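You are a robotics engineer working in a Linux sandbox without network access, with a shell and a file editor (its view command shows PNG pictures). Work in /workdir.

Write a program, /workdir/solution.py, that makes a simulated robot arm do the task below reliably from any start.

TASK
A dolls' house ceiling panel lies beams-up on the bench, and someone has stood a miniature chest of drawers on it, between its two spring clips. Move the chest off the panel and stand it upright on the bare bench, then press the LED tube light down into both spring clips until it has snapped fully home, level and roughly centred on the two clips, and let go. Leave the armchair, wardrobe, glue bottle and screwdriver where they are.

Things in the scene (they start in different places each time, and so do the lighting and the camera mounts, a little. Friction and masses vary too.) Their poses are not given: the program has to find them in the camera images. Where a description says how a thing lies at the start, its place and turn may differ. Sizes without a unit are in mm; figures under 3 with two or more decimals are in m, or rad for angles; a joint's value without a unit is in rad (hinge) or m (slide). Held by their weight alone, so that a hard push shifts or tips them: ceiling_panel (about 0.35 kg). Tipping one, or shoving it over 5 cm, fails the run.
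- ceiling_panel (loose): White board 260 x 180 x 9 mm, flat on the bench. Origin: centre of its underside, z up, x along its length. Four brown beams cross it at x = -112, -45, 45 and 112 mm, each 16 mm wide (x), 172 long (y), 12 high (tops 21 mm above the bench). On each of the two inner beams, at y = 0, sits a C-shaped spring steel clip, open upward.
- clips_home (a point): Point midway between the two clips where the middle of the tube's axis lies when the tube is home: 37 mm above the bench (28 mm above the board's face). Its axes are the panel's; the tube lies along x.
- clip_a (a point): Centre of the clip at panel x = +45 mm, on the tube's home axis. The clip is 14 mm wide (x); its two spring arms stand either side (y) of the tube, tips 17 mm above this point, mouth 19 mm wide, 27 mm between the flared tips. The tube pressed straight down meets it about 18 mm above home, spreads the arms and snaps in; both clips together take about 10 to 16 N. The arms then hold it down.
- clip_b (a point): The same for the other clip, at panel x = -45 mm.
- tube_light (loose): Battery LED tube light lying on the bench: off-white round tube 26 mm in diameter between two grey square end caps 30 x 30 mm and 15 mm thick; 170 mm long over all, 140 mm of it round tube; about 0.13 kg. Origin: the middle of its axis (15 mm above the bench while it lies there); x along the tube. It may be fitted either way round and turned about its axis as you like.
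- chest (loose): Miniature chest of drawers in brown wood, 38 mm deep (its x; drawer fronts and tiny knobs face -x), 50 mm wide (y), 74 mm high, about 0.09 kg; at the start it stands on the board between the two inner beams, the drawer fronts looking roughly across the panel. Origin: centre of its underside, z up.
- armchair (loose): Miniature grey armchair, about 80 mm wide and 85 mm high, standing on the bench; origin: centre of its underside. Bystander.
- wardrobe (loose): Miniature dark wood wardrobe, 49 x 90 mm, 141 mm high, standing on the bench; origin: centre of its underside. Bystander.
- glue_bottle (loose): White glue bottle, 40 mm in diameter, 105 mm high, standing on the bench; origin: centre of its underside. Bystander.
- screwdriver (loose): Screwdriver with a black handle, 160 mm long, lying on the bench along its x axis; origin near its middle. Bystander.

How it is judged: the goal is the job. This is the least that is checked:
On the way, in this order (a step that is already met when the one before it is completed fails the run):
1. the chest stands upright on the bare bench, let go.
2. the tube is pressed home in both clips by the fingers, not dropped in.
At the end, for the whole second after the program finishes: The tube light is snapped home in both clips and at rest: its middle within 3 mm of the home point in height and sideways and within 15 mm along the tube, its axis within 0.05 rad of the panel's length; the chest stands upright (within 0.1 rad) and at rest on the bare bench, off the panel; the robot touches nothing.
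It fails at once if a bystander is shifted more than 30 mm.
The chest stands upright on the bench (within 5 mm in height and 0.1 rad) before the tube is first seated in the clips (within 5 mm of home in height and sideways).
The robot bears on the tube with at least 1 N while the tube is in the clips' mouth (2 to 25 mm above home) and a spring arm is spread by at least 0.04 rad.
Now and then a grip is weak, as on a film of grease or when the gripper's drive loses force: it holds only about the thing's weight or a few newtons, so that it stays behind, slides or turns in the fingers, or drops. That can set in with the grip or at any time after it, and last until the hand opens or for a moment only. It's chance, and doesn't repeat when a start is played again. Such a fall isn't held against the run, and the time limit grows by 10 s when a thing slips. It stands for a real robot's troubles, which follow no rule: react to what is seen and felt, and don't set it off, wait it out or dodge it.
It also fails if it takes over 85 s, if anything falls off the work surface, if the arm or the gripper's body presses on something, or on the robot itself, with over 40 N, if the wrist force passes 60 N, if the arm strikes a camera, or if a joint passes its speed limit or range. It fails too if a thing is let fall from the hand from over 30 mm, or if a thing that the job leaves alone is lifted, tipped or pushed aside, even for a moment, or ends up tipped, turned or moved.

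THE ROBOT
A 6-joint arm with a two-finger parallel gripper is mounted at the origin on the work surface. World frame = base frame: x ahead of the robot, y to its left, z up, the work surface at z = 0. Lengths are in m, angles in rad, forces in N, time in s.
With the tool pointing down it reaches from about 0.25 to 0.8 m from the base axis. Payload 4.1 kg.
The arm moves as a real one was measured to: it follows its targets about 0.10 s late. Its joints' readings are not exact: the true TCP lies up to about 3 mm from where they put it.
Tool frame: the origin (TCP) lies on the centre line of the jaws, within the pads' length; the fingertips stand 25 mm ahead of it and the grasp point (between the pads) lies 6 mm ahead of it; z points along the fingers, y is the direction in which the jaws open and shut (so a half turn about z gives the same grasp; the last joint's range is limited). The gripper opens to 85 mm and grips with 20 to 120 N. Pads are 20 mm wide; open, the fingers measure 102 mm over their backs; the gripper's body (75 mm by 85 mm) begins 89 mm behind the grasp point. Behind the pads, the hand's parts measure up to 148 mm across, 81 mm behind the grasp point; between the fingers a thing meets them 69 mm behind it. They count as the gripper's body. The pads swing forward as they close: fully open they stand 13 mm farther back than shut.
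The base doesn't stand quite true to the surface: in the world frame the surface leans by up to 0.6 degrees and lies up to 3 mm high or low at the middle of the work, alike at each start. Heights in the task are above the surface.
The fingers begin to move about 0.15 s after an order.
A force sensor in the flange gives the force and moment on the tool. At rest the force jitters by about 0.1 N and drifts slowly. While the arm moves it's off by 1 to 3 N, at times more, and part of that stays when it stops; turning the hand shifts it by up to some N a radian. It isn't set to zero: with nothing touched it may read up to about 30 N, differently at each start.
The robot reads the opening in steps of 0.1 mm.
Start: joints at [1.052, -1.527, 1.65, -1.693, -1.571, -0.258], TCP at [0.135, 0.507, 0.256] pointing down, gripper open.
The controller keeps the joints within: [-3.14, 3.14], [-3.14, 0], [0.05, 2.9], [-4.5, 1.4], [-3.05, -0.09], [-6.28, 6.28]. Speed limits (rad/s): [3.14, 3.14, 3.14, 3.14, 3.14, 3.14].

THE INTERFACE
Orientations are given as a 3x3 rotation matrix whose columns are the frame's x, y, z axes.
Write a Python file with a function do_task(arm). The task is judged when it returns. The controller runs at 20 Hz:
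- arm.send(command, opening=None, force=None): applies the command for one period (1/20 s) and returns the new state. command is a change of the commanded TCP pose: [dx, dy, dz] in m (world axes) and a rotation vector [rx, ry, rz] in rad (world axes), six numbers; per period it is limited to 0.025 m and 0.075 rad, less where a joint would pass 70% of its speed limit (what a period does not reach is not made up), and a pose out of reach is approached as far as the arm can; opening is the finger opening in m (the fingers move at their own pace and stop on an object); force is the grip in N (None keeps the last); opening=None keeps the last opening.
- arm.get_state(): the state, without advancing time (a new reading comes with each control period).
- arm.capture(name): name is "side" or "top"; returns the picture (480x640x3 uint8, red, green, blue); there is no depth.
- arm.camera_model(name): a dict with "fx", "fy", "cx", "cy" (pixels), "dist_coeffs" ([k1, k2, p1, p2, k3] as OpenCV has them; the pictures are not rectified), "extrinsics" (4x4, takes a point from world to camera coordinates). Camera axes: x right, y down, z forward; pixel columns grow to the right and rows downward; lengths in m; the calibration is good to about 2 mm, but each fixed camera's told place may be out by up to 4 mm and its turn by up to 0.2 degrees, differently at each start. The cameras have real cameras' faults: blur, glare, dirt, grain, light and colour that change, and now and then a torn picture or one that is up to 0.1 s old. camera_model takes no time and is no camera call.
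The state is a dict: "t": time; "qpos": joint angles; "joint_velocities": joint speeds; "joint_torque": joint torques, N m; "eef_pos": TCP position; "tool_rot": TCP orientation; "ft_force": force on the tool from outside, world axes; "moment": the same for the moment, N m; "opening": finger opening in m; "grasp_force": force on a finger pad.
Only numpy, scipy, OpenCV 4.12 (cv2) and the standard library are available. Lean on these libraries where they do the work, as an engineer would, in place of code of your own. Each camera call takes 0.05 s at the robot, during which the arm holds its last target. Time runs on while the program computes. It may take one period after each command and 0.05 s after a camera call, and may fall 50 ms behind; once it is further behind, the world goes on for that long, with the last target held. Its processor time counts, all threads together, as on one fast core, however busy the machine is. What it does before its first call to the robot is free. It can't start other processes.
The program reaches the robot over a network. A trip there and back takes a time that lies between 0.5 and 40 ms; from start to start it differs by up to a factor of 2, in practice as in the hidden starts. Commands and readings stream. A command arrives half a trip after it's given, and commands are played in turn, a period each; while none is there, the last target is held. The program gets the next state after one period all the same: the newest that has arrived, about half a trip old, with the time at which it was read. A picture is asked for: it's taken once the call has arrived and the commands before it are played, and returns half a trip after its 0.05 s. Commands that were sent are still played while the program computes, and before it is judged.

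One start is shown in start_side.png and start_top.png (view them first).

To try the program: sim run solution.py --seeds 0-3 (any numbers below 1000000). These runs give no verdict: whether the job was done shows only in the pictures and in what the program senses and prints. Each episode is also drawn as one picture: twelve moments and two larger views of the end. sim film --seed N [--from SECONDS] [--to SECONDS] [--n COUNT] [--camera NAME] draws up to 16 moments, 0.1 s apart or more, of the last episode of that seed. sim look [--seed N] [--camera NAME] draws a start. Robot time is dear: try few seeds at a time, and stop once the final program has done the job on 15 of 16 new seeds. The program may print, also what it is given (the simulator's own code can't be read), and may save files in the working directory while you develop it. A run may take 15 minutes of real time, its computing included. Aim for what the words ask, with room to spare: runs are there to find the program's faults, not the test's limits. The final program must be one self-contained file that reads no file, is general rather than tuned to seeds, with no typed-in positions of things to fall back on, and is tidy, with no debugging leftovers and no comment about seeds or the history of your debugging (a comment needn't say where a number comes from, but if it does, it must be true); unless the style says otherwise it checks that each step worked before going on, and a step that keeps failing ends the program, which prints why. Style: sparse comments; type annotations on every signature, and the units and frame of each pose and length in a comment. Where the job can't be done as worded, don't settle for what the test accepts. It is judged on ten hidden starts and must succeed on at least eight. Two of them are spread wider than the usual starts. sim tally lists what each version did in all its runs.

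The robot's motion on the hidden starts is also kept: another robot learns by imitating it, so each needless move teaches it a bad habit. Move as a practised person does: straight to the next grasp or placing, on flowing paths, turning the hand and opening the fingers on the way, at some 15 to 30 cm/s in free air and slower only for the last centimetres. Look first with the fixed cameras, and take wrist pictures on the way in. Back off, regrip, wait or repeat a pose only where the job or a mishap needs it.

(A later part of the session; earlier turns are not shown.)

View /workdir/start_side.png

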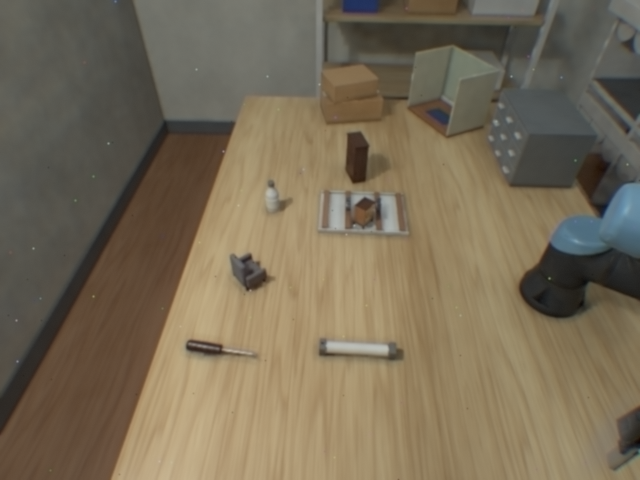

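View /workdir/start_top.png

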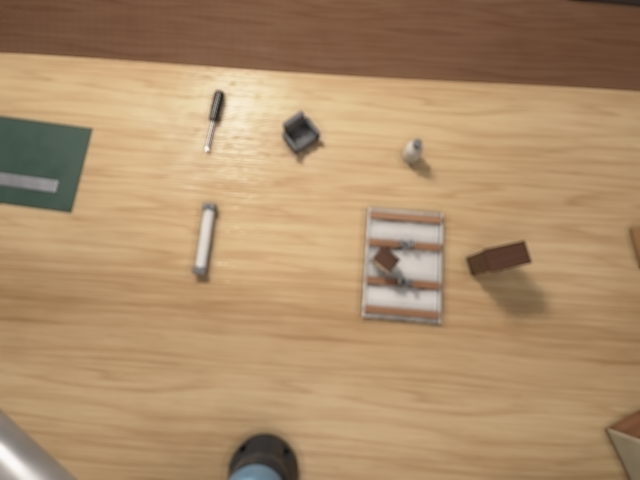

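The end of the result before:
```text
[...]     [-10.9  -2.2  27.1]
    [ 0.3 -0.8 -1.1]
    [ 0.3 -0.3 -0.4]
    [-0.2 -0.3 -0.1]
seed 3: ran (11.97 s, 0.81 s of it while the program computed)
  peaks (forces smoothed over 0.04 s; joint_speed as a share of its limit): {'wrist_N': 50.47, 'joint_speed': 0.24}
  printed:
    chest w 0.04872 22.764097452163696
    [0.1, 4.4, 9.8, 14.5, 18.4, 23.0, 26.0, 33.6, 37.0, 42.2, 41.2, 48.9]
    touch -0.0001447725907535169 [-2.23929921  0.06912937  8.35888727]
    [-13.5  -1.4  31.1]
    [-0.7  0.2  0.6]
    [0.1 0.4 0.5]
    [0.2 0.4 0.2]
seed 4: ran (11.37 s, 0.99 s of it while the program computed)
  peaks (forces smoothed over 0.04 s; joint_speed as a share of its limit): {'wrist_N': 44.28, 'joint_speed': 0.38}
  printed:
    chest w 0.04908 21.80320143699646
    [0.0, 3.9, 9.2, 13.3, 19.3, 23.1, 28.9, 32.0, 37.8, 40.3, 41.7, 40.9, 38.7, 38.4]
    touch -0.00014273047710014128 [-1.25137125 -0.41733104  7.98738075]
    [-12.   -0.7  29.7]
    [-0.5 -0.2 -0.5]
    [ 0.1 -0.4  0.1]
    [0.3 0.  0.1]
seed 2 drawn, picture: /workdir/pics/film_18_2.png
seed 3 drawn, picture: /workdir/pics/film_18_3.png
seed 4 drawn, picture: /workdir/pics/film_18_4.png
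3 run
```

```bash
cd /workdir; cat > solution.py <<'E'
"""Stands the chest on the bare bench, then presses the tube light into the panel's clips.

Lengths are in m, angles in rad and forces in N. Poses, points and heights are in the bench frame
(the world frame leaned and lowered onto the work surface) unless a comment names another frame.
"""
from __future__ import annotations

from dataclasses import dataclass
from typing import Any, Callable, Sequence

import cv2
import numpy as np
from scipy import ndimage
from scipy.optimize import least_squares
from scipy.spatial.transform import Rotation

cv2.setNumThreads(1)

Array = np.ndarray
Face = tuple[Array, int]  # convex outline (m, bench frame) and its colour class

# The bench frame in the world frame, measured by touch; it is alike at each start.
BENCH_ROT = Rotation.from_rotvec([-0.0087, 0.0005, 0.0])  # rad
BENCH_ORIGIN = np.array([0.0, 0.0, -0.002])  # m

# Sizes in m, each in its thing's own frame.
PANEL = np.array([0.260, 0.180, 0.009])
BEAM_X = (-0.112, -0.045, 0.045, 0.112)
HOME_Z, MOUTH_Z, CLIP_TOP = 0.037, 0.056, 0.054  # tube axis when home, resting on the clips; clip tips
CHEST = np.array([0.038, 0.050, 0.074])
TUBE_LENGTH, TUBE_RADIUS, CAP = 0.170, 0.013, 0.030

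# Distances ahead of the TCP in m, tool frame.
FINGERTIP, GRASP_POINT, TUBE_IN_HAND = 0.025, 0.006, 0.0145

# Grid over the arm's reach in m, bench frame; rows run along x.
CELL = 0.004
CELLS = np.stack(np.meshgrid(np.arange(0.12, 0.96, CELL), np.arange(-0.72, 0.62, CELL), 0.0, indexing="ij"), -1)[:, :, 0]

PERIOD = 0.05  # s
CRUISE, APPROACH, TOUCH = 0.30, 0.02, 0.008  # m/s
ACCEL = 0.9  # m/s^2
TURN_ARM = 0.22  # m of path that a radian of turning counts for
CHEST_GRIP, TUBE_GRIP = 20.0, 30.0  # N
TRIES = 6

UP = np.array([0.0, 0.0, 1.0])
(BENCH, SHADE_A, SHADE_B, BOARD, RIM, RIM_END, RIM_SIDE, BEAM, BEAM_SIDE, STEEL,
 GLASS, CAP_TOP, CAP_SIDE, LID, FRONT, FLANK) = range(16)


class Mishap(Exception):
    """A step went wrong and the hand is empty: look again and retry."""


class Failure(Exception):
    """The job cannot go on."""


# ---------------------------------------------------------------- geometry

@dataclass
class Pose:
    pos: Array  # m, bench frame
    rot: Rotation  # own frame to bench frame

    @property
    def yaw(self) -> float:
        return float(np.arctan2(self.axis(0)[1], self.axis(0)[0]))  # rad, bench frame

    def axis(self, index: int) -> Array:
        return self.rot.as_matrix()[:, index]

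    def apply(self, points: Array) -> Array:
        return points @ self.rot.as_matrix().T + self.pos

    def local(self, points: Array) -> Array:
        return (points - self.pos) @ self.rot.as_matrix()

    def at(self, height: float) -> Pose:
        return Pose(np.array([*self.pos[:2], height]), self.rot)  # height in m, bench frame

    def moved(self, shift: Array) -> Pose:
        return Pose(self.pos + shift, self.rot)  # shift in m, bench frame


def turn(yaw: float) -> Rotation:
    return Rotation.from_rotvec(yaw * UP)  # rad about the bench's normal


def unit(vector: Array) -> Array:
    return vector / (np.linalg.norm(vector) + 1e-12)


def gap_to_panel(panel: Pose, points: Array) -> Array:
    """Level distance in m from points (bench frame) to the panel; 0 over it."""
    return np.linalg.norm(np.maximum(np.abs(panel.local(points)[..., :2]) - PANEL[:2] / 2, 0.0), axis=-1)


def gap_to_line(start: Array, end: Array, points: Array) -> Array:
    """Level distance in m from points to a line segment, all in the bench frame."""
    along, offsets = (end - start)[:2], (points - start)[..., :2]
    share = np.clip(offsets @ along / (along @ along + 1e-12), 0.0, 1.0)
    return np.linalg.norm(offsets - share[..., None] * along, axis=-1)


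def gap_to_tube(tube: Pose, points: Array) -> Array:
    half = tube.axis(0) * TUBE_LENGTH / 2  # m, bench frame
    return gap_to_line(tube.pos - half, tube.pos + half, points)


# ---------------------------------------------------------------- pictures and drawings

class View:
    """One camera's picture in two channels: log brightness and log red/blue."""

    def __init__(self, model: dict[str, Any], pictures: Sequence[Array], blur: float) -> None:
        self.matrix = np.array([[model["fx"], 0, model["cx"]], [0, model["fy"], model["cy"]], [0, 0, 1.0]])
        self.dist = np.asarray(model["dist_coeffs"], float)
        extrinsics = np.asarray(model["extrinsics"], float)
        self.rot = extrinsics[:3, :3] @ BENCH_ROT.as_matrix()  # bench to camera frame
        self.trans = extrinsics[:3, :3] @ BENCH_ORIGIN + extrinsics[:3, 3]  # m, camera frame
        self.blur = blur  # pixels
        a, b, c = pictures
        median = np.maximum(np.minimum(a, b), np.minimum(np.maximum(a, b), c))
        log = cv2.log(cv2.GaussianBlur(median.astype(np.float32), (0, 0), 0.7) + 30.0)
        self.image = cv2.transform(log, np.array([[0.2, 0.2, 0.2], [1.0, 0.0, -1.0]]))

    @property
    def eye(self) -> Array:
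        return -self.rot.T @ self.trans  # m, bench frame

    def project(self, points: Array) -> Array:
        seen = points @ self.rot.T + self.trans  # m, camera frame
        return cv2.projectPoints(seen, np.zeros(3), np.zeros(3), self.matrix, self.dist)[0][:, 0]

    def plan(self, height: float, image: Array | None = None) -> Array:
        """The picture, or another image of this camera's, laid on the grid at height (m, bench frame)."""
        to_bench = np.array([[0, CELL, CELLS[0, 0, 0]], [CELL, 0, CELLS[0, 0, 1]], [0, 0, height]])
        to_camera = self.rot @ to_bench + np.outer(self.trans, UP)
        maps = cv2.initUndistortRectifyMap(self.matrix, self.dist, np.linalg.inv(to_camera), np.eye(3),
                                           CELLS.shape[1::-1], cv2.CV_32FC1)
        return cv2.remap(self.image if image is None else image, *maps, cv2.INTER_LINEAR,
                         borderMode=cv2.BORDER_REPLICATE)


Drawing = Callable[[View, Pose], list[Face]]
CORNERS = np.array([[x, y, z] for x in (-0.5, 0.5) for y in (-0.5, 0.5) for z in (-0.5, 0.5)])
SIDES = ([0, 1, 3, 2], [4, 5, 7, 6], [0, 1, 5, 4], [2, 3, 7, 6], [0, 2, 6, 4], [1, 3, 7, 5])


def box(view: View, pose: Pose, centre: Sequence[float], size: Sequence[float], classes: Sequence[int]) -> list[Face]:
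    """Visible faces; centre and size in m in pose's frame, classes for -x, +x, -y, +y, -z, +z."""
    corners = pose.apply(CORNERS * size + centre)
    eye = pose.local(view.eye) - centre
    return [(corners[side], classes[i]) for i, side in enumerate(SIDES)
            if eye[i // 2] * (1 if i % 2 else -1) > size[i // 2] / 2]


def panel_faces(view: View, pose: Pose) -> list[Face]:
    edge = [RIM_END, RIM_END, RIM_SIDE, RIM_SIDE, RIM_SIDE]
    faces = []
    for y, shade in ((-0.09, SHADE_A), (0.09, SHADE_B)):
        faces += box(view, pose, (0, y, 0), (0.26, 0.012, 0), [shade] * 6)[-1:]
    faces += box(view, pose, (0, 0, PANEL[2] / 2), PANEL, edge + [BOARD])
    for sign in (-1, 1):
        faces += box(view, pose, (sign * 0.128, 0, 0.011), (0.004, 0.18, 0.004), edge + [RIM])
        faces += box(view, pose, (0, sign * 0.088, 0.011), (0.26, 0.004, 0.004), edge + [RIM])
    for x in BEAM_X:
        faces += box(view, pose, (x, 0, 0.015), (0.016, 0.172, 0.012), [BEAM_SIDE] * 5 + [BEAM])
    for x in BEAM_X[1:3]:
        faces += box(view, pose, (x, 0, 0.035), (0.014, 0.030, 0.028), [STEEL] * 6)
    return faces


def chest_faces(view: View, pose: Pose) -> list[Face]:
    """A chest's pose is that of its middle."""
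    body = box(view, pose, (0, 0, 0.0015), (0.034, 0.047, 0.063), [FRONT, FRONT, FLANK, FLANK, FLANK, LID])
    lid = box(view, pose, (0, 0, 0.035), (0.036, 0.049, 0.004), [LID] * 6)
    return body + lid if pose.local(view.eye)[2] > 0.033 else lid + body


def tube_faces(view: View, pose: Pose) -> list[Face]:
    near = np.copysign(TUBE_LENGTH / 2 - CAP / 4, pose.local(view.eye)[0])
    caps = [box(view, pose, (x, 0, 0), (CAP / 2, CAP, CAP), [CAP_SIDE] * 5 + [CAP_TOP]) for x in (-near, near)]
    barrel = np.array([[x, TUBE_RADIUS * np.cos(a), TUBE_RADIUS * np.sin(a)]
                       for x in (-0.07, 0.07) for a in np.arange(12) * np.pi / 6])
    return caps[0] + [(pose.apply(barrel), GLASS)] + caps[1]


class Patch:
    """The pixels around a thing, compared with a drawing whose colours are fitted to them."""

    FINE = 4  # drawn pixels to a picture's pixel

    def __init__(self, view: View, around: list[Face], margin: int, panel: Pose | None = None,
                 brightness: float = 1.0) -> None:
        self.view = view
        outline = view.project(np.vstack([points for points, _ in around]))
        limit = np.array(view.image.shape[1::-1])
        self.low = np.clip(outline.min(0).astype(int) - margin, 0, limit - 8)
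        high = np.clip(outline.max(0).astype(int) + margin + 1, self.low + 8, limit)
        self.size = tuple(int(n) for n in high - self.low)
        mask = np.zeros(self.size[::-1], np.uint8)
        hull = cv2.convexHull(np.round(outline - self.low).astype(np.int32))
        cv2.polylines(cv2.fillConvexPoly(mask, hull, 1), [hull], True, 1, 2 * margin)
        self.kept = np.flatnonzero(mask) if mask.any() else np.arange(mask.size)
        pixels = self.detail(view.image[self.low[1]:high[1], self.low[0]:high[0]]) * [brightness, 1.0]
        self.pixels = pixels - pixels.mean(0)
        self.backdrop = self.draw(np.zeros(np.array(mask.shape) * self.FINE, np.uint8),
                                  panel_faces(view, panel) if panel else [])
        self.classes = set(np.unique(self.backdrop).tolist())

    def detail(self, image: Array) -> Array:
        """One row a pixel, with most of the soft shading taken out."""
        sharp = cv2.addWeighted(image, 1.0, cv2.blur(image, (11, 11)), -0.8, 0.0)
        return sharp.reshape(self.size[0] * self.size[1], -1)[self.kept].astype(float)

    def draw(self, labels: Array, faces: Sequence[Face]) -> Array:
        if faces:
            outline = self.view.project(np.vstack([points for points, _ in faces]))
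            outline = np.round(((outline - self.low + 0.5) * self.FINE - 0.5) * 16).astype(np.int32)
            ends = np.cumsum([len(points) for points, _ in faces])
            for polygon, (_, colour) in zip(np.split(outline, ends[:-1]), faces):
                cv2.fillConvexPoly(labels, cv2.convexHull(polygon), colour, shift=4)
        return labels

    def misfit(self, faces: Sequence[Face]) -> Array:
        labels = self.draw(self.backdrop.copy(), faces)
        shares = cv2.merge([cv2.resize(cv2.compare(labels, c, cv2.CMP_EQ), self.size, interpolation=cv2.INTER_AREA)
                            for c in self.classes | {c for _, c in faces}])
        basis = self.detail(cv2.GaussianBlur(shares * np.float32(1 / 255), (0, 0), self.view.blur))
        colours = np.linalg.solve(basis.T @ basis + 0.05 * np.eye(basis.shape[1]), basis.T @ self.pixels)
        return (self.pixels - basis @ colours).ravel()


class Match:
    """Fits one thing's drawing to the pictures near a rough pose."""

    def __init__(self, views: Sequence[View], drawing: Drawing, rough: Pose, margin: int,
                 panel: Pose | None = None, brightness: float = 1.0) -> None:
        self.drawing = drawing
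        self.patches = [Patch(v, drawing(v, rough), margin, panel, brightness) for v in views]
        self.empty = [np.linalg.norm(p.misfit([])) + 1e-6 for p in self.patches]

    def misfits(self, pose: Pose) -> list[Array]:
        return [p.misfit(self.drawing(p.view, pose)) / e for p, e in zip(self.patches, self.empty)]

    def gain(self, pose: Pose) -> float:
        """Log of how much better the pictures are explained with the thing than without."""
        return float(-np.mean([np.log(m @ m + 1e-9) for m in self.misfits(pose)]))

    def refine(self, pose: Pose, shifts: Sequence[Array], turns: Sequence[Array], rounds: int = 8) -> Pose:
        """shifts (m) and turns (rad) are the trial steps, bench frame."""
        steps = np.array([[*s, 0, 0, 0] for s in shifts] + [[0, 0, 0, *t] for t in turns])

        def moved(amounts: Array) -> Pose:
            change = amounts @ steps
            return Pose(pose.pos + change[:3], Rotation.from_rotvec(change[3:]) * pose.rot)

        def misfit(amounts: Array) -> Array:
            return np.concatenate(self.misfits(moved(amounts)))

        def slope(amounts: Array) -> Array:
            return np.array([misfit(amounts + d / 2) - misfit(amounts - d / 2) for d in np.eye(len(steps))]).T

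        return moved(least_squares(misfit, np.zeros(len(steps)), slope, x_scale=3.0, ftol=2e-3, max_nfev=rounds).x)


# ---------------------------------------------------------------- finding things

SHIFTS = 0.002 * np.eye(3)  # m, bench frame


def shifted(image: Array, yaw: float, x: float, y: float) -> Array:
    """A plan as read at the offset (x, y) in m, in a frame turned by yaw (rad) on the bench."""
    rows, cols = np.array([x * np.cos(yaw) - y * np.sin(yaw), x * np.sin(yaw) + y * np.cos(yaw)]) / CELL
    return np.roll(image, (-round(rows), -round(cols)), (0, 1))


def peaks(score: Array, count: int) -> list[tuple[int, int]]:
    rows, cols = np.nonzero((score == ndimage.maximum_filter(score, 11)) & (score > 0))
    return sorted(zip(rows, cols), key=lambda cell: -score[cell])[:count]


def search(score: Callable[[float], Array], height: float, count: int) -> list[Pose]:
    """The best-scoring level poses at height (m, bench frame); score takes a yaw in rad."""
    yaws = np.linspace(-np.pi / 2, np.pi / 2, 32, endpoint=False)
    scores = np.array([score(yaw) for yaw in yaws])
    return [Pose(CELLS[cell] + height * UP, turn(yaws[scores[:, cell[0], cell[1]].argmax()]))
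            for cell in peaks(scores.max(0), count)]


def find_panel(views: Sequence[View]) -> Pose:
    """Also corrects each view's place so that both agree on the panel."""
    redness = cv2.GaussianBlur(sum(v.plan(0.014)[..., 1] for v in views), (0, 0), 0.8)

    def score(yaw: float) -> Array:
        across = sum(shifted(redness, yaw, 0.0, y) for y in (-0.074, -0.055, -0.035, 0.035, 0.055, 0.074)) / 6
        beams = [shifted(across, yaw, x, 0.0) for x in BEAM_X]
        bays = sum(shifted(across, yaw, x, 0.0) for x in (-0.09, -0.067, 0.067, 0.09)) / 4
        beside = sum(shifted(redness, yaw, x, y) for x in (-0.078, 0.078) for y in (-0.104, 0.104)) / 4
        return np.minimum(beams[0] + beams[2], beams[1] + beams[3]) / 2 + 0.5 * beside - 1.5 * bays - 0.15

    for rough in search(score, 0.0, 2):
        top, side = (Match([v], panel_faces, rough, 5, brightness=0.3).refine(rough, SHIFTS[:2], [0.02 * UP])
                     for v in views)
        if np.linalg.norm(top.pos - side.pos) < 0.025:
            pos = top.pos + [0.5, 0.35, 0.0] * (side.pos - top.pos)
            for view, own in zip(views, (top, side)):
                view.trans = view.trans + view.rot @ (own.pos - pos)
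            return Pose(pos, Rotation.concatenate([top.rot, side.rot]).mean([0.65, 0.35]))
    raise Mishap("the panel was not seen")


def find_tube(views: Sequence[View], panel: Pose, anywhere: bool) -> Pose:
    """Looks on the bench and, if anywhere is set, also on the panel."""
    gap = gap_to_panel(panel, CELLS)

    def rough_poses(height: float, region: Array, on_wood: bool) -> list[Pose]:
        plans = [cv2.split(cv2.GaussianBlur(v.plan(height + 0.003), (0, 0), 1.0)) for v in views]

        def score(yaw: float) -> Array:
            each = []
            for light, red in plans:
                if on_wood:
                    pale = np.minimum(shifted(red, yaw, 0, -0.026), shifted(red, yaw, 0, 0.026)) - red
                    barrel = np.minimum.reduce([shifted(pale, yaw, x, 0) for x in (-0.055, -0.02, 0.02, 0.055)])
                    ends = [shifted(light, yaw, 0.055 * s, 0) - shifted(light, yaw, 0.078 * s, 0) for s in (-1, 1)]
                    each.append(barrel + np.minimum(np.minimum(*ends), 0.25))
                else:
                    white, grey = light - 0.3 * red, light + 0.7 * red
                    barrel = np.minimum.reduce([shifted(white, yaw, x, 0) for x in np.linspace(-0.06, 0.06, 9)])
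                    ends = np.maximum(*(shifted(grey, yaw, x, 0) for x in (-0.078, 0.078)))
                    each.append(barrel - ends + 0.5)
            return np.where(region, np.minimum(*each) + 0.5 * sum(each), -1.0)

        return search(score, height, 2)

    roughs = rough_poses(CAP / 2, gap > 0.005, True)[:2 if anywhere else 1]
    if anywhere:
        roughs += [pose for height in (0.028, 0.048) for pose in rough_poses(height, gap < 0.07, False)]
    found = []
    for rough in roughs:
        match = Match(views, tube_faces, rough, 6, panel, 0.6)
        pose = match.refine(rough, SHIFTS, [0.03 * UP] + ([0.05 * rough.axis(1)] if anywhere else []))
        found.append((match.gain(pose), pose))
    gain, tube = max(found, key=lambda f: f[0], default=(0.0, panel))
    print('#tube', [(round(g, 2), p.pos.round(3), round(p.yaw, 2), round(p.axis(0)[2], 2)) for g, p in found])
    if gain < 0.3:
        raise Mishap("the tube was not seen")
    if gap_to_panel(panel, tube.apply(np.outer([-0.08, -0.04, 0, 0.04, 0.08], [1, 0, 0]))).min() > 0.008:
        return Pose(tube.at(CAP / 2).pos, turn(tube.yaw))
    return tube


def brown_cells(views: Sequence[View], heights: Sequence[float]) -> Array:
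    """How dark and red each grid cell is at heights (m, bench frame)."""
    brown = sum(v.plan(height) @ np.array([-0.7, 1], np.float32) for v in views for height in heights)
    return cv2.GaussianBlur(brown, (0, 0), 2.5)


def fit_chest(match: Match, starts: Sequence[Pose], turns: Sequence[Array]) -> Pose:
    """Refines the most promising starts; turns are the trial steps in rad, bench frame."""
    centre = match.refine(max(starts, key=match.gain), SHIFTS, [], 4).pos
    best = sorted((Pose(centre, start.rot) for start in starts), key=match.gain)[-3:]
    return max((match.refine(pose, SHIFTS, turns, 5) for pose in best), key=match.gain)


def find_chest_in_bay(views: Sequence[View], panel: Pose) -> Pose:
    bay = np.all(np.abs(panel.local(CELLS)[..., :2]) < [0.016, 0.075], axis=-1)
    middle = CELLS[bay][brown_cells(views, (0.03, 0.055, 0.08))[bay].argmax()] + (PANEL[2] + CHEST[2] / 2) * UP
    starts = [Pose(middle, turn(yaw)) for yaw in np.arange(12) * np.pi / 12]
    match = Match(views, chest_faces, starts[0], 9, panel)
    chest = fit_chest(match, starts, [0.12 * UP])
    print('#chest', round(match.gain(chest), 2), panel.local(chest.pos).round(4), round((chest.yaw - panel.yaw) % np.pi - np.pi / 2, 2))
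    if match.gain(chest) < 0.3:
        raise Mishap("the chest was not seen")
    return chest.at(middle[2])


def find_fallen_chest(views: Sequence[View], panel: Pose, region: Array) -> Pose:
    """Looks in the grid cells of region for the chest standing, leaning or lying."""
    lying = [Rotation.from_rotvec([0, np.pi / 2, 0]), Rotation.from_rotvec([np.pi / 2, 0, 0])]
    brown = brown_cells(views, (0.025, 0.045))
    found = []
    for cell in peaks(np.where(region, brown - np.median(brown), 0.0), 3):
        floor = 0.012 * (gap_to_panel(panel, CELLS[cell]) == 0)
        upright = Pose(CELLS[cell] + (floor + CHEST[2] / 2) * UP, turn(0.0))
        match = Match(views, chest_faces, upright, 14, panel)
        families = [[Pose(upright.pos, turn(yaw)) for yaw in np.arange(8) * np.pi / 8]]
        families += [[Pose(upright.at(floor + CHEST[i] / 2).pos, turn(yaw) * rot) for yaw in np.arange(16) * np.pi / 8]
                     for i, rot in enumerate(lying)]
        if found and max(match.gain(pose) for family in families for pose in family[::2]) < 0.3 * max(found)[0]:
            continue
        for family in families:
            pose = fit_chest(match, family, 0.12 * np.eye(3))
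            found.append((match.gain(pose), len(found), pose))
    print('#fallen', [(round(g, 2), p.pos.round(3), p.axis(2).round(2)) for g, _, p in found])
    gain, _, chest = max(found, default=(0.0, 0, panel))
    if gain < 0.3:
        raise Mishap("the chest was not seen")
    if gap_to_panel(panel, chest.apply(CORNERS * CHEST)).min() > 0.002 or abs(chest.axis(2)[2]) > 0.985:
        index = int(np.abs(chest.rot.as_matrix()[2]).argmax())
        raised = chest.axis(index) * np.sign(chest.axis(index)[2])
        floor = PANEL[2] * (gap_to_panel(panel, chest.pos) == 0)
        return Pose(chest.at(floor + CHEST[index] / 2).pos, Rotation.align_vectors([UP], [raised])[0] * chest.rot)
    return chest


def find_bystanders(views: Sequence[View], panel: Pose, tube: Pose) -> tuple[Array, Array]:
    """Distance in m from each grid cell to anything unknown on the bench, and to anything tall."""
    odd = []
    for view in views:
        coarse = ndimage.median_filter(cv2.resize(view.image, (80, 60), interpolation=cv2.INTER_AREA), (11, 11, 1))
        change = cv2.GaussianBlur(view.image - cv2.resize(coarse, view.image.shape[1::-1]), (0, 0), 1.2)
        odd.append(np.hypot(change[..., 0], change[..., 1]))
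    unknown = (gap_to_panel(panel, CELLS) > 0.012) & (gap_to_tube(tube, CELLS) > 0.03)
    low, tall = (unknown & (np.minimum(*(v.plan(height, o) for v, o in zip(views, odd))) > 0.12)
                 for height in (0.012, 0.065))
    low, tall = (ndimage.binary_opening(cells, np.ones((2, 2))) for cells in (low, tall))
    return CELL * ndimage.distance_transform_edt(~(low | tall)), CELL * ndimage.distance_transform_edt(~tall)


# ---------------------------------------------------------------- the arm

class Robot:
    """The arm, with its poses and forces in the bench frame."""

    def __init__(self, arm: Any) -> None:
        self.arm = arm
        self.state = arm.get_state()
        self.target = self.tcp
        self.held = 0.0  # m, width of the thing in the fingers

    @property
    def tcp(self) -> Pose:
        return Pose(BENCH_ROT.inv().apply(self.state["eef_pos"] - BENCH_ORIGIN),
                    BENCH_ROT.inv() * Rotation.from_matrix(self.state["tool_rot"]))

    @property
    def force(self) -> Array:
        return BENCH_ROT.inv().apply(self.state["ft_force"])  # N

    @property
    def opening(self) -> float:
        return float(self.state["opening"])  # m

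    def view(self, name: str) -> View:
        pictures = [self.arm.capture(name) for _ in range(3)]
        return View(self.arm.camera_model(name), pictures, 1.5 if name == "top" else 1.1)

    def hand(self, pos: Array, jaws: Array, fingers: Array = -UP) -> Pose:
        """The TCP at pos (m) with those jaw and finger directions, turned the shorter way."""
        rots = [Rotation.from_matrix(np.column_stack([np.cross(y, fingers), y, fingers])) for y in (jaws, -jaws)]
        return Pose(pos, min(rots, key=lambda rot: (rot * self.target.rot.inv()).magnitude()))

    def step(self, target: Pose, opening: float | None = None, grip: float | None = None) -> None:
        change = [target.pos - self.target.pos, (target.rot * self.target.rot.inv()).as_rotvec()]
        self.state = self.arm.send(BENCH_ROT.apply(change).ravel(), opening=opening, force=grip)
        self.target = target

    def check_hold(self) -> None:
        if self.held and self.opening < self.held - 0.014:
            self.held = 0.0
            raise Mishap("it slipped out of the fingers")

    def path(self, via: Sequence[tuple[Pose, float]], end: Pose, end_speed: float) -> list[Pose]:
        """One TCP target a period; each corner in via is rounded off over its length in m."""
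        start = self.target
        knots = np.array([[*p.pos, *(p.rot * start.rot.inv()).as_rotvec() * TURN_ARM]
                          for p in (start, *(p for p, _ in via), end)])
        line, u = [knots[:1]], np.linspace(0, 1, 24)[:, None]
        for i, (_, rounding) in enumerate(via, 1):
            a, b = (knots[i] + leg * min(rounding / (np.linalg.norm(leg) + 1e-9), 1.0 if outer else 0.5)
                    for leg, outer in ((knots[i - 1] - knots[i], i == 1), (knots[i + 1] - knots[i], i == len(via))))
            line.append((1 - u) ** 2 * a + 2 * u * (1 - u) * knots[i] + u ** 2 * b)
        line = np.vstack([*line, knots[-1:]])
        along = np.r_[0, np.cumsum(np.linalg.norm(np.diff(line, axis=0), axis=1) + 1e-9)]
        s, ds = np.linspace(0, along[-1], max(int(along[-1] / 0.002), 4), retstep=True)
        points = np.array([np.interp(s, along, column) for column in line.T])
        bend = np.linalg.norm(np.gradient(np.gradient(points, ds, axis=1), ds, axis=1), axis=0)
        squared = np.minimum(np.minimum(CRUISE ** 2, 1.3 * ACCEL / (bend + 1e-6)), end_speed ** 2 + ACCEL * (s[-1] - s))
        squared[0] = 0.0
        speed = np.sqrt(np.min(squared + 2 * ACCEL * np.abs(s - s[:, None]), axis=1))
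        times = np.r_[0, np.cumsum(2 * ds / (speed[1:] + speed[:-1]))]
        ticks = np.linspace(0, times[-1], int(np.ceil(times[-1] / PERIOD)) + 1)[1:]
        samples = np.array([np.interp(ticks, times, row) for row in points]).T
        return [Pose(p[:3], Rotation.from_rotvec(p[3:] / TURN_ARM) * start.rot) for p in samples]

    def move(self, via: Sequence[tuple[Pose, float]], end: Pose, opening: float | None = None,
             end_speed: float = 0.0) -> bool:
        """Follows the path; False if it ran into something and drew back."""
        forces = [self.force]
        for count, target in enumerate(self.path(via, end, end_speed)):
            self.step(target, opening)
            self.check_hold()
            forces.append(self.force)
            if count > 4 and np.linalg.norm(forces[-1] - forces[-4]) > 12.0:
                self.give_way(unit(forces[-1] - forces[-4]) * 0.003)
                return False
        return True

    def give_way(self, shift: Array) -> None:
        """Takes the target back to where the TCP is, plus shift (m, bench frame)."""
        goal = self.tcp.pos + shift
        while (left := np.linalg.norm(goal - self.target.pos)) > 1e-5:
            self.step(self.target.moved((goal - self.target.pos) * min(1.0, 0.024 / left)))

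    def lower(self, slow_from: float, lowest: float) -> bool:
        """Lowers the TCP until it touches (True) or is at lowest; heights in m, bench frame."""
        forces = [self.force[2]]
        while self.target.pos[2] > lowest:
            speed = APPROACH if self.target.pos[2] > slow_from else TOUCH
            self.step(self.target.moved(-speed * PERIOD * UP))
            self.check_hold()
            forces.append(self.force[2])
            if forces[-1] - np.median(forces[-12:-1]) > 3.5:
                self.give_way(0.0003 * UP)
                return True
        return False

    def grip(self, force: float, narrowest: float, widest: float) -> None:
        """Shuts the fingers on a thing whose width in m must lie between the two given."""
        widths = [self.opening]
        while len(widths) < 6 or (abs(widths[-1] - widths[-2]) > 0.0004 and len(widths) < 30):
            self.step(self.target, 0.0, force)
            widths.append(self.opening)
        if not narrowest < self.opening < widest:
            raise Mishap(f"the fingers shut to {self.opening * 1000:.0f} mm")
        self.held = self.opening

    def release(self, opening: float) -> None:
        """Opens the fingers towards opening (m) and returns once they are clear."""
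        clear, self.held = min(self.opening + 0.004, opening - 0.001), 0.0
        for _ in range(20):
            self.step(self.target, opening)
            if self.opening > clear:
                return
        raise Failure("the fingers do not open")

    def settle(self) -> None:
        for _ in range(3):
            self.step(self.target)


# ---------------------------------------------------------------- the job

class Job:
    def __init__(self, arm: Any) -> None:
        self.robot = Robot(arm)
        self.views: list[View] = []
        self.panel: Pose  # the centre of its underside
        self.chest: Pose  # its middle
        self.tube: Pose  # the middle of its axis
        self.room: Array  # m from each grid cell to the nearest bystander
        self.headroom: Array  # the same for tall bystanders
        self.chest_way: tuple[Array, Array] | None = None  # m, ends of the chest's last carry
        self.aim = 0.0  # m along the panel's y, from where the clips were seen to where they were felt

    def run(self) -> None:
        look = self.first_look
        for _ in range(TRIES):
            try:
                look()
                look = self.look_again
                if not self.chest_is_clear():
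                    self.move_chest()
                if self.tube_height() is None:
                    self.fit_tube()
                elif self.tube_height() == MOUTH_Z:
                    self.push_tube()
                return
            except Mishap as mishap:
                print(f"Mishap: {mishap}")
        raise Failure(f"the job was not done in {TRIES} tries")

    def first_look(self) -> None:
        views = [self.robot.view("top"), self.robot.view("side")]
        self.panel = find_panel(views)
        self.tube = find_tube(views, self.panel, anywhere=False)
        self.chest = find_chest_in_bay(views, self.panel)
        self.room, self.headroom = find_bystanders(views, self.panel, self.tube)
        self.views = views

    def look_again(self) -> None:
        """Draws the arm back towards its base, out of both cameras' way, and finds everything anew."""
        robot = self.robot
        aside = robot.hand(np.array([0.21, np.copysign(0.24, robot.target.pos[1]), 0.22]),
                           unit(robot.target.axis(1) * [1, 1, 0]))
        if np.linalg.norm(aside.pos - robot.target.pos) > 0.02:
            if robot.opening > 0.005 and robot.state["grasp_force"] > 1.0:
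                robot.release(0.085)
            if not robot.move([(robot.target.at(max(robot.target.pos[2], 0.19)), 0.05)], aside):
                raise Mishap("the hand ran into something")
            robot.settle()
            robot.target = robot.tcp
        views = [robot.view("top"), robot.view("side")]
        self.panel, self.views, self.aim = find_panel(views), views, 0.0
        self.tube = find_tube(views, self.panel, anywhere=True)
        if not self.seen(views, chest_faces, self.chest):
            way = self.chest_way or (self.chest.pos, self.chest.pos)
            self.chest = find_fallen_chest(views, self.panel, (gap_to_line(*way, CELLS) < 0.2) & (self.room > 0.02))

    def side_view(self) -> View:
        view = self.robot.view("side")
        view.trans = self.views[1].trans
        return view

    def seen(self, views: Sequence[View], drawing: Drawing, pose: Pose) -> bool:
        """Whether a thing still is at pose."""
        match = Match(views, drawing, pose, 6, self.panel)
        now = match.refine(pose, SHIFTS[:2], [0.05 * UP], 5)
        print('#seen', round(match.gain(now), 2), (now.pos - pose.pos).round(4), round((now.rot * pose.rot.inv()).magnitude(), 2))
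        return (match.gain(now) > 0.7 and np.linalg.norm(now.pos - pose.pos) < 0.008
                and (now.rot * pose.rot.inv()).magnitude() < 0.15)

    def chest_is_clear(self) -> bool:
        return (self.chest.axis(2)[2] > 0.99 and gap_to_panel(self.panel, self.chest.pos) > 0.04
                and gap_to_tube(self.tube, self.chest.pos) > 0.07)

    def tube_height(self) -> float | None:
        """HOME_Z if the tube is home, MOUTH_Z if it rests on the clips, else None."""
        x, y, z = self.panel.local(self.tube.pos)  # m, panel frame
        _, skew, slope = np.abs(self.panel.rot.inv().apply(self.tube.axis(0)))
        if abs(x) > 0.014 or abs(y) > 0.009 or skew > 0.1 or z < HOME_Z - 0.012:
            return None
        return HOME_Z if z < HOME_Z + 0.007 and slope < 0.09 else MOUTH_Z

    def travel_height(self, start: Array, end: Array, radius: float, below: float, least: float) -> float:
        """TCP height in m for a load of that radius hanging that far below the TCP (both in m)."""
        tall = self.headroom[gap_to_line(start, end, CELLS) < 2 * CELL].min(initial=1.0) < radius
        return max(least, below + 0.155) if tall else least

    def carry(self, height: float, end: Pose) -> None:
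        """Lifts the load to height (m), takes it across and brings it down to the TCP pose end."""
        robot = self.robot
        for _ in range(3):
            via = [(robot.target.at(height), 0.025), (end.at(height), 0.035)]
            if robot.move(via, end, end_speed=APPROACH) or np.linalg.norm((robot.target.pos - end.pos)[:2]) < 0.004:
                return
            height += 0.04
        raise Failure("the way is blocked")

    def pick(self, grasp: Pose, height: float, opening: float, feel: float, grip: float,
             widths: tuple[float, float]) -> None:
        """Grips at the TCP pose grasp, coming from height and feeling its way over the last feel (all m)."""
        robot = self.robot
        start = robot.target
        via = [(start.at(height), 0.02)] if start.pos[2] < height - 0.02 else []
        over = grasp.moved(-grasp.axis(2) * (0.0 if grasp.axis(2)[2] < -0.95 else 0.05))
        if not robot.move([*via, (over.at(height), 0.05)], grasp.moved(feel * UP), opening, TOUCH if feel else 0.0):
            raise Mishap("the hand ran into something")
        if feel and robot.lower(1.0, grasp.pos[2]):
            robot.give_way(0.004 * UP)
        robot.grip(grip, *widths)

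    def free_spot(self) -> Array:
        """The bare place (m, bench frame) that makes the shortest way for the chest and on to the tube."""
        reach = np.linalg.norm(CELLS, axis=-1)
        way = sum(np.linalg.norm((CELLS - thing.pos)[..., :2], axis=-1) for thing in (self.chest, self.tube))
        way = way + np.linalg.norm((CELLS - self.chest.pos)[..., :2], axis=-1)
        wants = ((self.room, 0.11), (gap_to_panel(self.panel, CELLS), 0.075), (gap_to_tube(self.tube, CELLS), 0.12),
                 (gap_to_line(self.tube.pos, self.panel.pos, CELLS), 0.14), (reach, 0.34), (-reach, -0.70),
                 (CELLS[..., 0], 0.30))
        cost = way + 30 * sum(np.maximum(wanted - has, 0.0) for has, wanted in wants)
        cell = np.unravel_index(cost.argmin(), cost.shape)
        if self.room[cell] < 0.06:
            raise Failure("there is no bare place for the chest")
        return CELLS[cell]

    def chest_grasp(self) -> tuple[Pose, Rotation]:
        """The TCP pose to grip the chest at, and the turn that stands it upright."""
        chest = self.chest
        righting = Rotation.align_vectors([UP], [chest.axis(2)])[0]
        jaws = chest.axis(1 if abs(chest.axis(1)[2]) < abs(chest.axis(0)[2]) + 0.15 else 0)
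        lying = chest.axis(2)[2] < 0.7
        point = chest.pos + (0.010 * chest.axis(2) + 0.010 * UP if lying else 0.027 * chest.axis(2))
        for share in (0.5, 0.35, 0.2):
            fingers = Rotation.from_rotvec(-share * righting.as_rotvec()).apply(-UP)
            if np.linalg.norm((point - 0.27 * fingers)[:2]) > 0.3:  # keeps the wrist clear of the base
                break
        fingers = unit(fingers - (fingers @ jaws) * jaws)
        return self.robot.hand(point - GRASP_POINT * fingers, jaws, fingers), righting

    def move_chest(self) -> None:
        robot, chest, spot = self.robot, self.chest, self.free_spot()
        grasp, righting = self.chest_grasp()
        fallen = righting.magnitude() > 0.01
        for yaw in (0.0, 0.6, -0.6, 1.2, -1.2, 1.6, -1.6):
            change = turn(yaw) * righting
            place = Pose(spot + CHEST[2] / 2 * UP + change.apply(grasp.pos - chest.pos), change * grasp.rot)
            if not fallen or np.linalg.norm((place.pos - 0.27 * place.axis(2))[:2]) > 0.38:
                break
        self.chest_way = (chest.pos, spot)
        self.pick(grasp, 0.17, 0.085, 0.012 * fallen, CHEST_GRIP, (0.03, 0.058))
        below = place.pos[2]
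        height = self.travel_height(chest.pos, spot, 0.07, below, below + CLIP_TOP + 0.014)
        self.carry(height, place.moved((0.025 if fallen else 0.016) * UP))
        if not robot.lower(place.pos[2] + 0.001, place.pos[2] - 0.012):
            print("The chest's touch on the bench was not felt")
        as_planned = abs(robot.target.pos[2] - place.pos[2]) < 0.002 and not fallen
        print('#set', round(robot.target.pos[2] - place.pos[2], 4), spot, robot.state['t'])
        robot.release(0.075)
        self.chest = Pose(spot + CHEST[2] / 2 * UP, change * chest.rot)
        if not as_planned:
            robot.move([], robot.target.moved(0.04 * UP - 0.04 * place.axis(2)))
            if fallen or not self.seen([self.side_view()], chest_faces, self.chest):
                raise Mishap("the chest has to be checked")

    def fit_tube(self) -> None:
        robot, tube, panel = self.robot, self.tube, self.panel
        jaws = unit(np.cross(UP, tube.axis(0)))
        fingers = np.cross(jaws, tube.axis(0))
        grasp = robot.hand(tube.pos - TUBE_IN_HAND * fingers, jaws, fingers)
        feel = 0.0
        if gap_to_panel(panel, tube.pos) < 0.04 and tube.pos[2] > CAP / 2:
            by_clip = np.linalg.norm(np.abs(panel.local(tube.pos)[:2]) - [BEAM_X[2], 0]) < 0.06
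            feel = max(0.012, by_clip * (CLIP_TOP + FINGERTIP - grasp.pos[2]))
        height = self.travel_height(robot.target.pos, tube.pos, 0.07, FINGERTIP, 0.125)
        self.pick(grasp, height, 0.054, feel, TUBE_GRIP, (0.018, 0.034))
        home = robot.hand(panel.pos + (HOME_Z + TUBE_IN_HAND) * UP, panel.axis(1))
        below = TUBE_IN_HAND + CAP / 2
        height = self.travel_height(tube.pos, panel.pos, 0.11, below, below + CLIP_TOP + 0.026)
        if gap_to_line(tube.pos, panel.pos, self.chest.pos) < 0.13:
            height = max(height, below + CHEST[2] + 0.02)
        self.carry(height, home.moved(0.027 * UP))
        self.press(home)
        robot.release(0.045)
        self.check_tube()
        if self.tube_height() == MOUTH_Z:
            print("The tube rests on the clips")
            self.push_tube()

    def push_tube(self) -> None:
        """Presses a tube that rests on the clips with the shut fingertips, which need no grip."""
        robot, panel = self.robot, self.panel
        home = robot.hand(panel.pos + (HOME_Z + TUBE_RADIUS + FINGERTIP) * UP, panel.axis(1))
        start = home.moved(0.03 * UP + self.aim * panel.axis(1))
        robot.move([], robot.target, 0.0)
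        while robot.opening > 0.004 and robot.state["grasp_force"] < 1.0:
            robot.step(robot.target, 0.0)
        if not robot.move([(start.at(0.14), 0.03)], start, end_speed=APPROACH):
            raise Mishap("the hand ran into something")
        self.press(home)
        self.check_tube()
        if self.tube_height() != HOME_Z:
            raise Mishap("the tube has not snapped home")

    def press(self, home: Pose) -> None:
        """Presses down through the snap to the clips' seat, steering by the sideways force.

        home is the TCP pose at which the tube should be home.
        """
        robot, across = self.robot, self.panel.axis(1)
        for _ in range(4):
            zero, peak, snapped = robot.force, 0.0, False
            while True:
                left = robot.tcp.pos[2] - home.pos[2]  # m
                force = robot.force - zero
                if peak < 3.0 and np.linalg.norm(force) < 2.0:
                    zero = zero + 0.4 * force
                peak = max(peak, force[2])
                snapped = snapped or (peak > 7.0 and force[2] < 0.4 * peak)
                if (snapped and force[2] > 9.0) or (left < 0.005 and peak < 7.0) or left < -0.012:
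                    print('#press', snapped, round(left, 4), round(peak, 1), round(self.aim, 4), force.round(1), robot.state['t'])
                    robot.give_way(0.0 * UP)
                    return
                if force[2] > 26.0:
                    break
                sideways = float(force @ across)
                excess = np.sign(sideways) * max(abs(sideways) - 1.2, 0.0)
                self.aim += float(np.clip(excess * 1.2e-4, -8e-4, 8e-4))
                slow = left < 0.003 or abs(excess) > 2.5 or force[2] > 18.0 or (snapped and force[2] < 0.5)
                height = robot.target.pos[2] - (TOUCH if slow else APPROACH) * PERIOD
                robot.step(home.moved(self.aim * across).at(height))
                robot.check_hold()
            print('#jam', round(left, 4), force.round(1), round(self.aim, 4))
            robot.give_way(0.0 * UP)
            if left < 0.012:
                return
            self.aim += np.copysign(0.004, force @ across)
            robot.move([], home.moved(self.aim * across + (left + 0.008) * UP))
        raise Failure("the tube does not enter the clips")

    def check_tube(self) -> None:
        """Lifts the hand clear and measures the tube's height and slope in the clips."""
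        robot, panel = self.robot, self.panel
        robot.move([], robot.target.at(0.14))
        starts = [Pose(panel.pos + z * UP, panel.rot * Rotation.from_rotvec([0, slope, 0]))
                  for z, slope in ((HOME_Z, 0.0), (MOUTH_Z, 0.0), (0.046, 0.2), (0.046, -0.2))]
        match = Match([self.side_view()], tube_faces, starts[2], 10, panel, 0.6)
        tube = max((match.refine(start, [0.002 * panel.axis(0), 0.002 * UP], [0.04 * panel.axis(1)], 5)
                    for start in starts), key=match.gain)
        print('#check', round(match.gain(tube), 2), panel.local(tube.pos).round(4), round(tube.axis(0)[2], 3))
        self.tube = tube
        if match.gain(tube) < 0.3 or self.tube_height() is None:
            raise Mishap("the tube is not in the clips")


def do_task(arm: Any) -> None:
    try:
        Job(arm).run()
    except Failure as failure:
        print(f"Stopped: {failure}")
E
cat > t6.py <<'E'
import pickle,time,sys,cv2,numpy as np
from solution import *
class A:
    def __init__(s,d): s.d=d; s.i=0
    def get_state(s): return s.d['state']
    def camera_model(s,n): return s.d['cam'][n]
    def capture(s,n): s.i+=1; return s.d[n][s.i%3]
ims=[]
for k in range(12):
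    d=pickle.load(open(f'data/s{k:02d}.pkl','rb')); t=time.process_time()
    j=Job(A(d)); j.first_look(); sp=j.free_spot(); print(k,round(time.process_time()-t,2),sp,j.travel_height(j.tube.pos,j.panel.pos,.11,.03,.11),j.travel_height(j.chest.pos,sp,.07,.07,.14))
    im=j.views[0].plan(0,np.mean(d['top'],0).astype(np.uint8))[...,::-1].copy()
    im[j.room==0]=(255,0,0); im[j.headroom==0]=(0,0,255); im[np.linalg.norm(CELLS-sp,axis=-1)<.03]=(0,255,0)
    ims.append(cv2.resize(im[::-1,::-1],None,fx=1.5,fy=1.5))
cv2.imwrite('z.png',np.vstack([np.hstack(ims[i:i+3]) for i in range(0,12,3)]))
E
OMP_NUM_THREADS=1 python3 t6.py
```

View /workdir/z.png

```text
#tube [(1.46, array([ 0.64 , -0.081,  0.012]), -0.32, np.float64(-0.0))]
#chest 0.95 [ 0.0041 -0.0293  0.0367] -0.96
0 1.9 [ 0.44  -0.044  0.   ] 0.185 0.14
#tube [(1.5, array([0.404, 0.198, 0.021]), -0.33, np.float64(-0.0))]
#chest 1.12 [ 0.0036 -0.0042  0.0449] -0.18
1 1.45 [ 0.372 -0.084  0.   ] 0.11 0.14
#tube [(1.75, array([ 0.54 , -0.176,  0.009]), -1.6, np.float64(-0.0))]
#chest 1.16 [-0.0004 -0.001   0.0392] -0.05
2 1.28 [0.428 0.06  0.   ] 0.11 0.14
#tube [(1.44, array([0.565, 0.18 , 0.018]), 0.57, np.float64(0.0))]
#chest 0.95 [0.0037 0.0099 0.047 ] -1.48
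3 1.37 [ 0.412 -0.012  0.   ] 0.11 0.14
#tube [(1.46, array([ 0.525, -0.183,  0.012]), -0.66, np.float64(-0.0))]
#chest 0.75 [ 0.0054 -0.019   0.0396] 1.47
4 1.48 [ 0.404 -0.02   0.   ] 0.11 0.14
#tube [(1.41, array([0.493, 0.095, 0.017]), 0.32, np.float64(0.0))]
#chest 0.88 [ 0.0006 -0.0209  0.0449] -0.13
5 1.27 [ 0.588 -0.128  0.   ] 0.11 0.14
#tube [(1.42, array([ 0.653, -0.239,  0.015]), -1.49, np.float64(-0.0))]
#chest 0.78 [0.0072 0.0104 0.0369] -0.45
6 1.53 [0.42  0.104 0.   ] 0.185 0.14
#tube [(1.49, array([0.405, 0.262, 0.013]), -1.4, np.float64(-0.0))]
#chest 0.95 [0.0019 0.0049 0.0425] -0.18
7 1.55 [ 0.364 -0.14   0.   ] 0.11 0.14
#tube [(1.59, array([ 0.442, -0.116,  0.012]), 1.28, np.float64(0.0))]
#chest 0.85 [-0.0044  0.0473  0.0421] -1.46
8 1.89 [0.3   0.164 0.   ] 0.185 0.225
#tube [(1.36, array([0.455, 0.259, 0.023]), -1.37, np.float64(-0.0))]
#chest 1.2 [0.0075 0.0165 0.0438] 0.06
9 1.36 [ 0.424 -0.132  0.   ] 0.11 0.14
#tube [(1.81, array([ 0.46 , -0.269,  0.008]), 1.4, np.float64(0.0))]
#chest 0.94 [-0.0029 -0.034   0.0377] -1.34
10 1.53 [ 0.336 -0.072  0.   ] 0.11 0.14
#tube [(1.27, array([ 0.38 , -0.257,  0.011]), 1.29, np.float64(0.0))]
#chest 0.87 [-0.0016 -0.0265  0.0408] 0.1
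11 1.62 [ 0.56  -0.132  0.   ] 0.11 0.14
```

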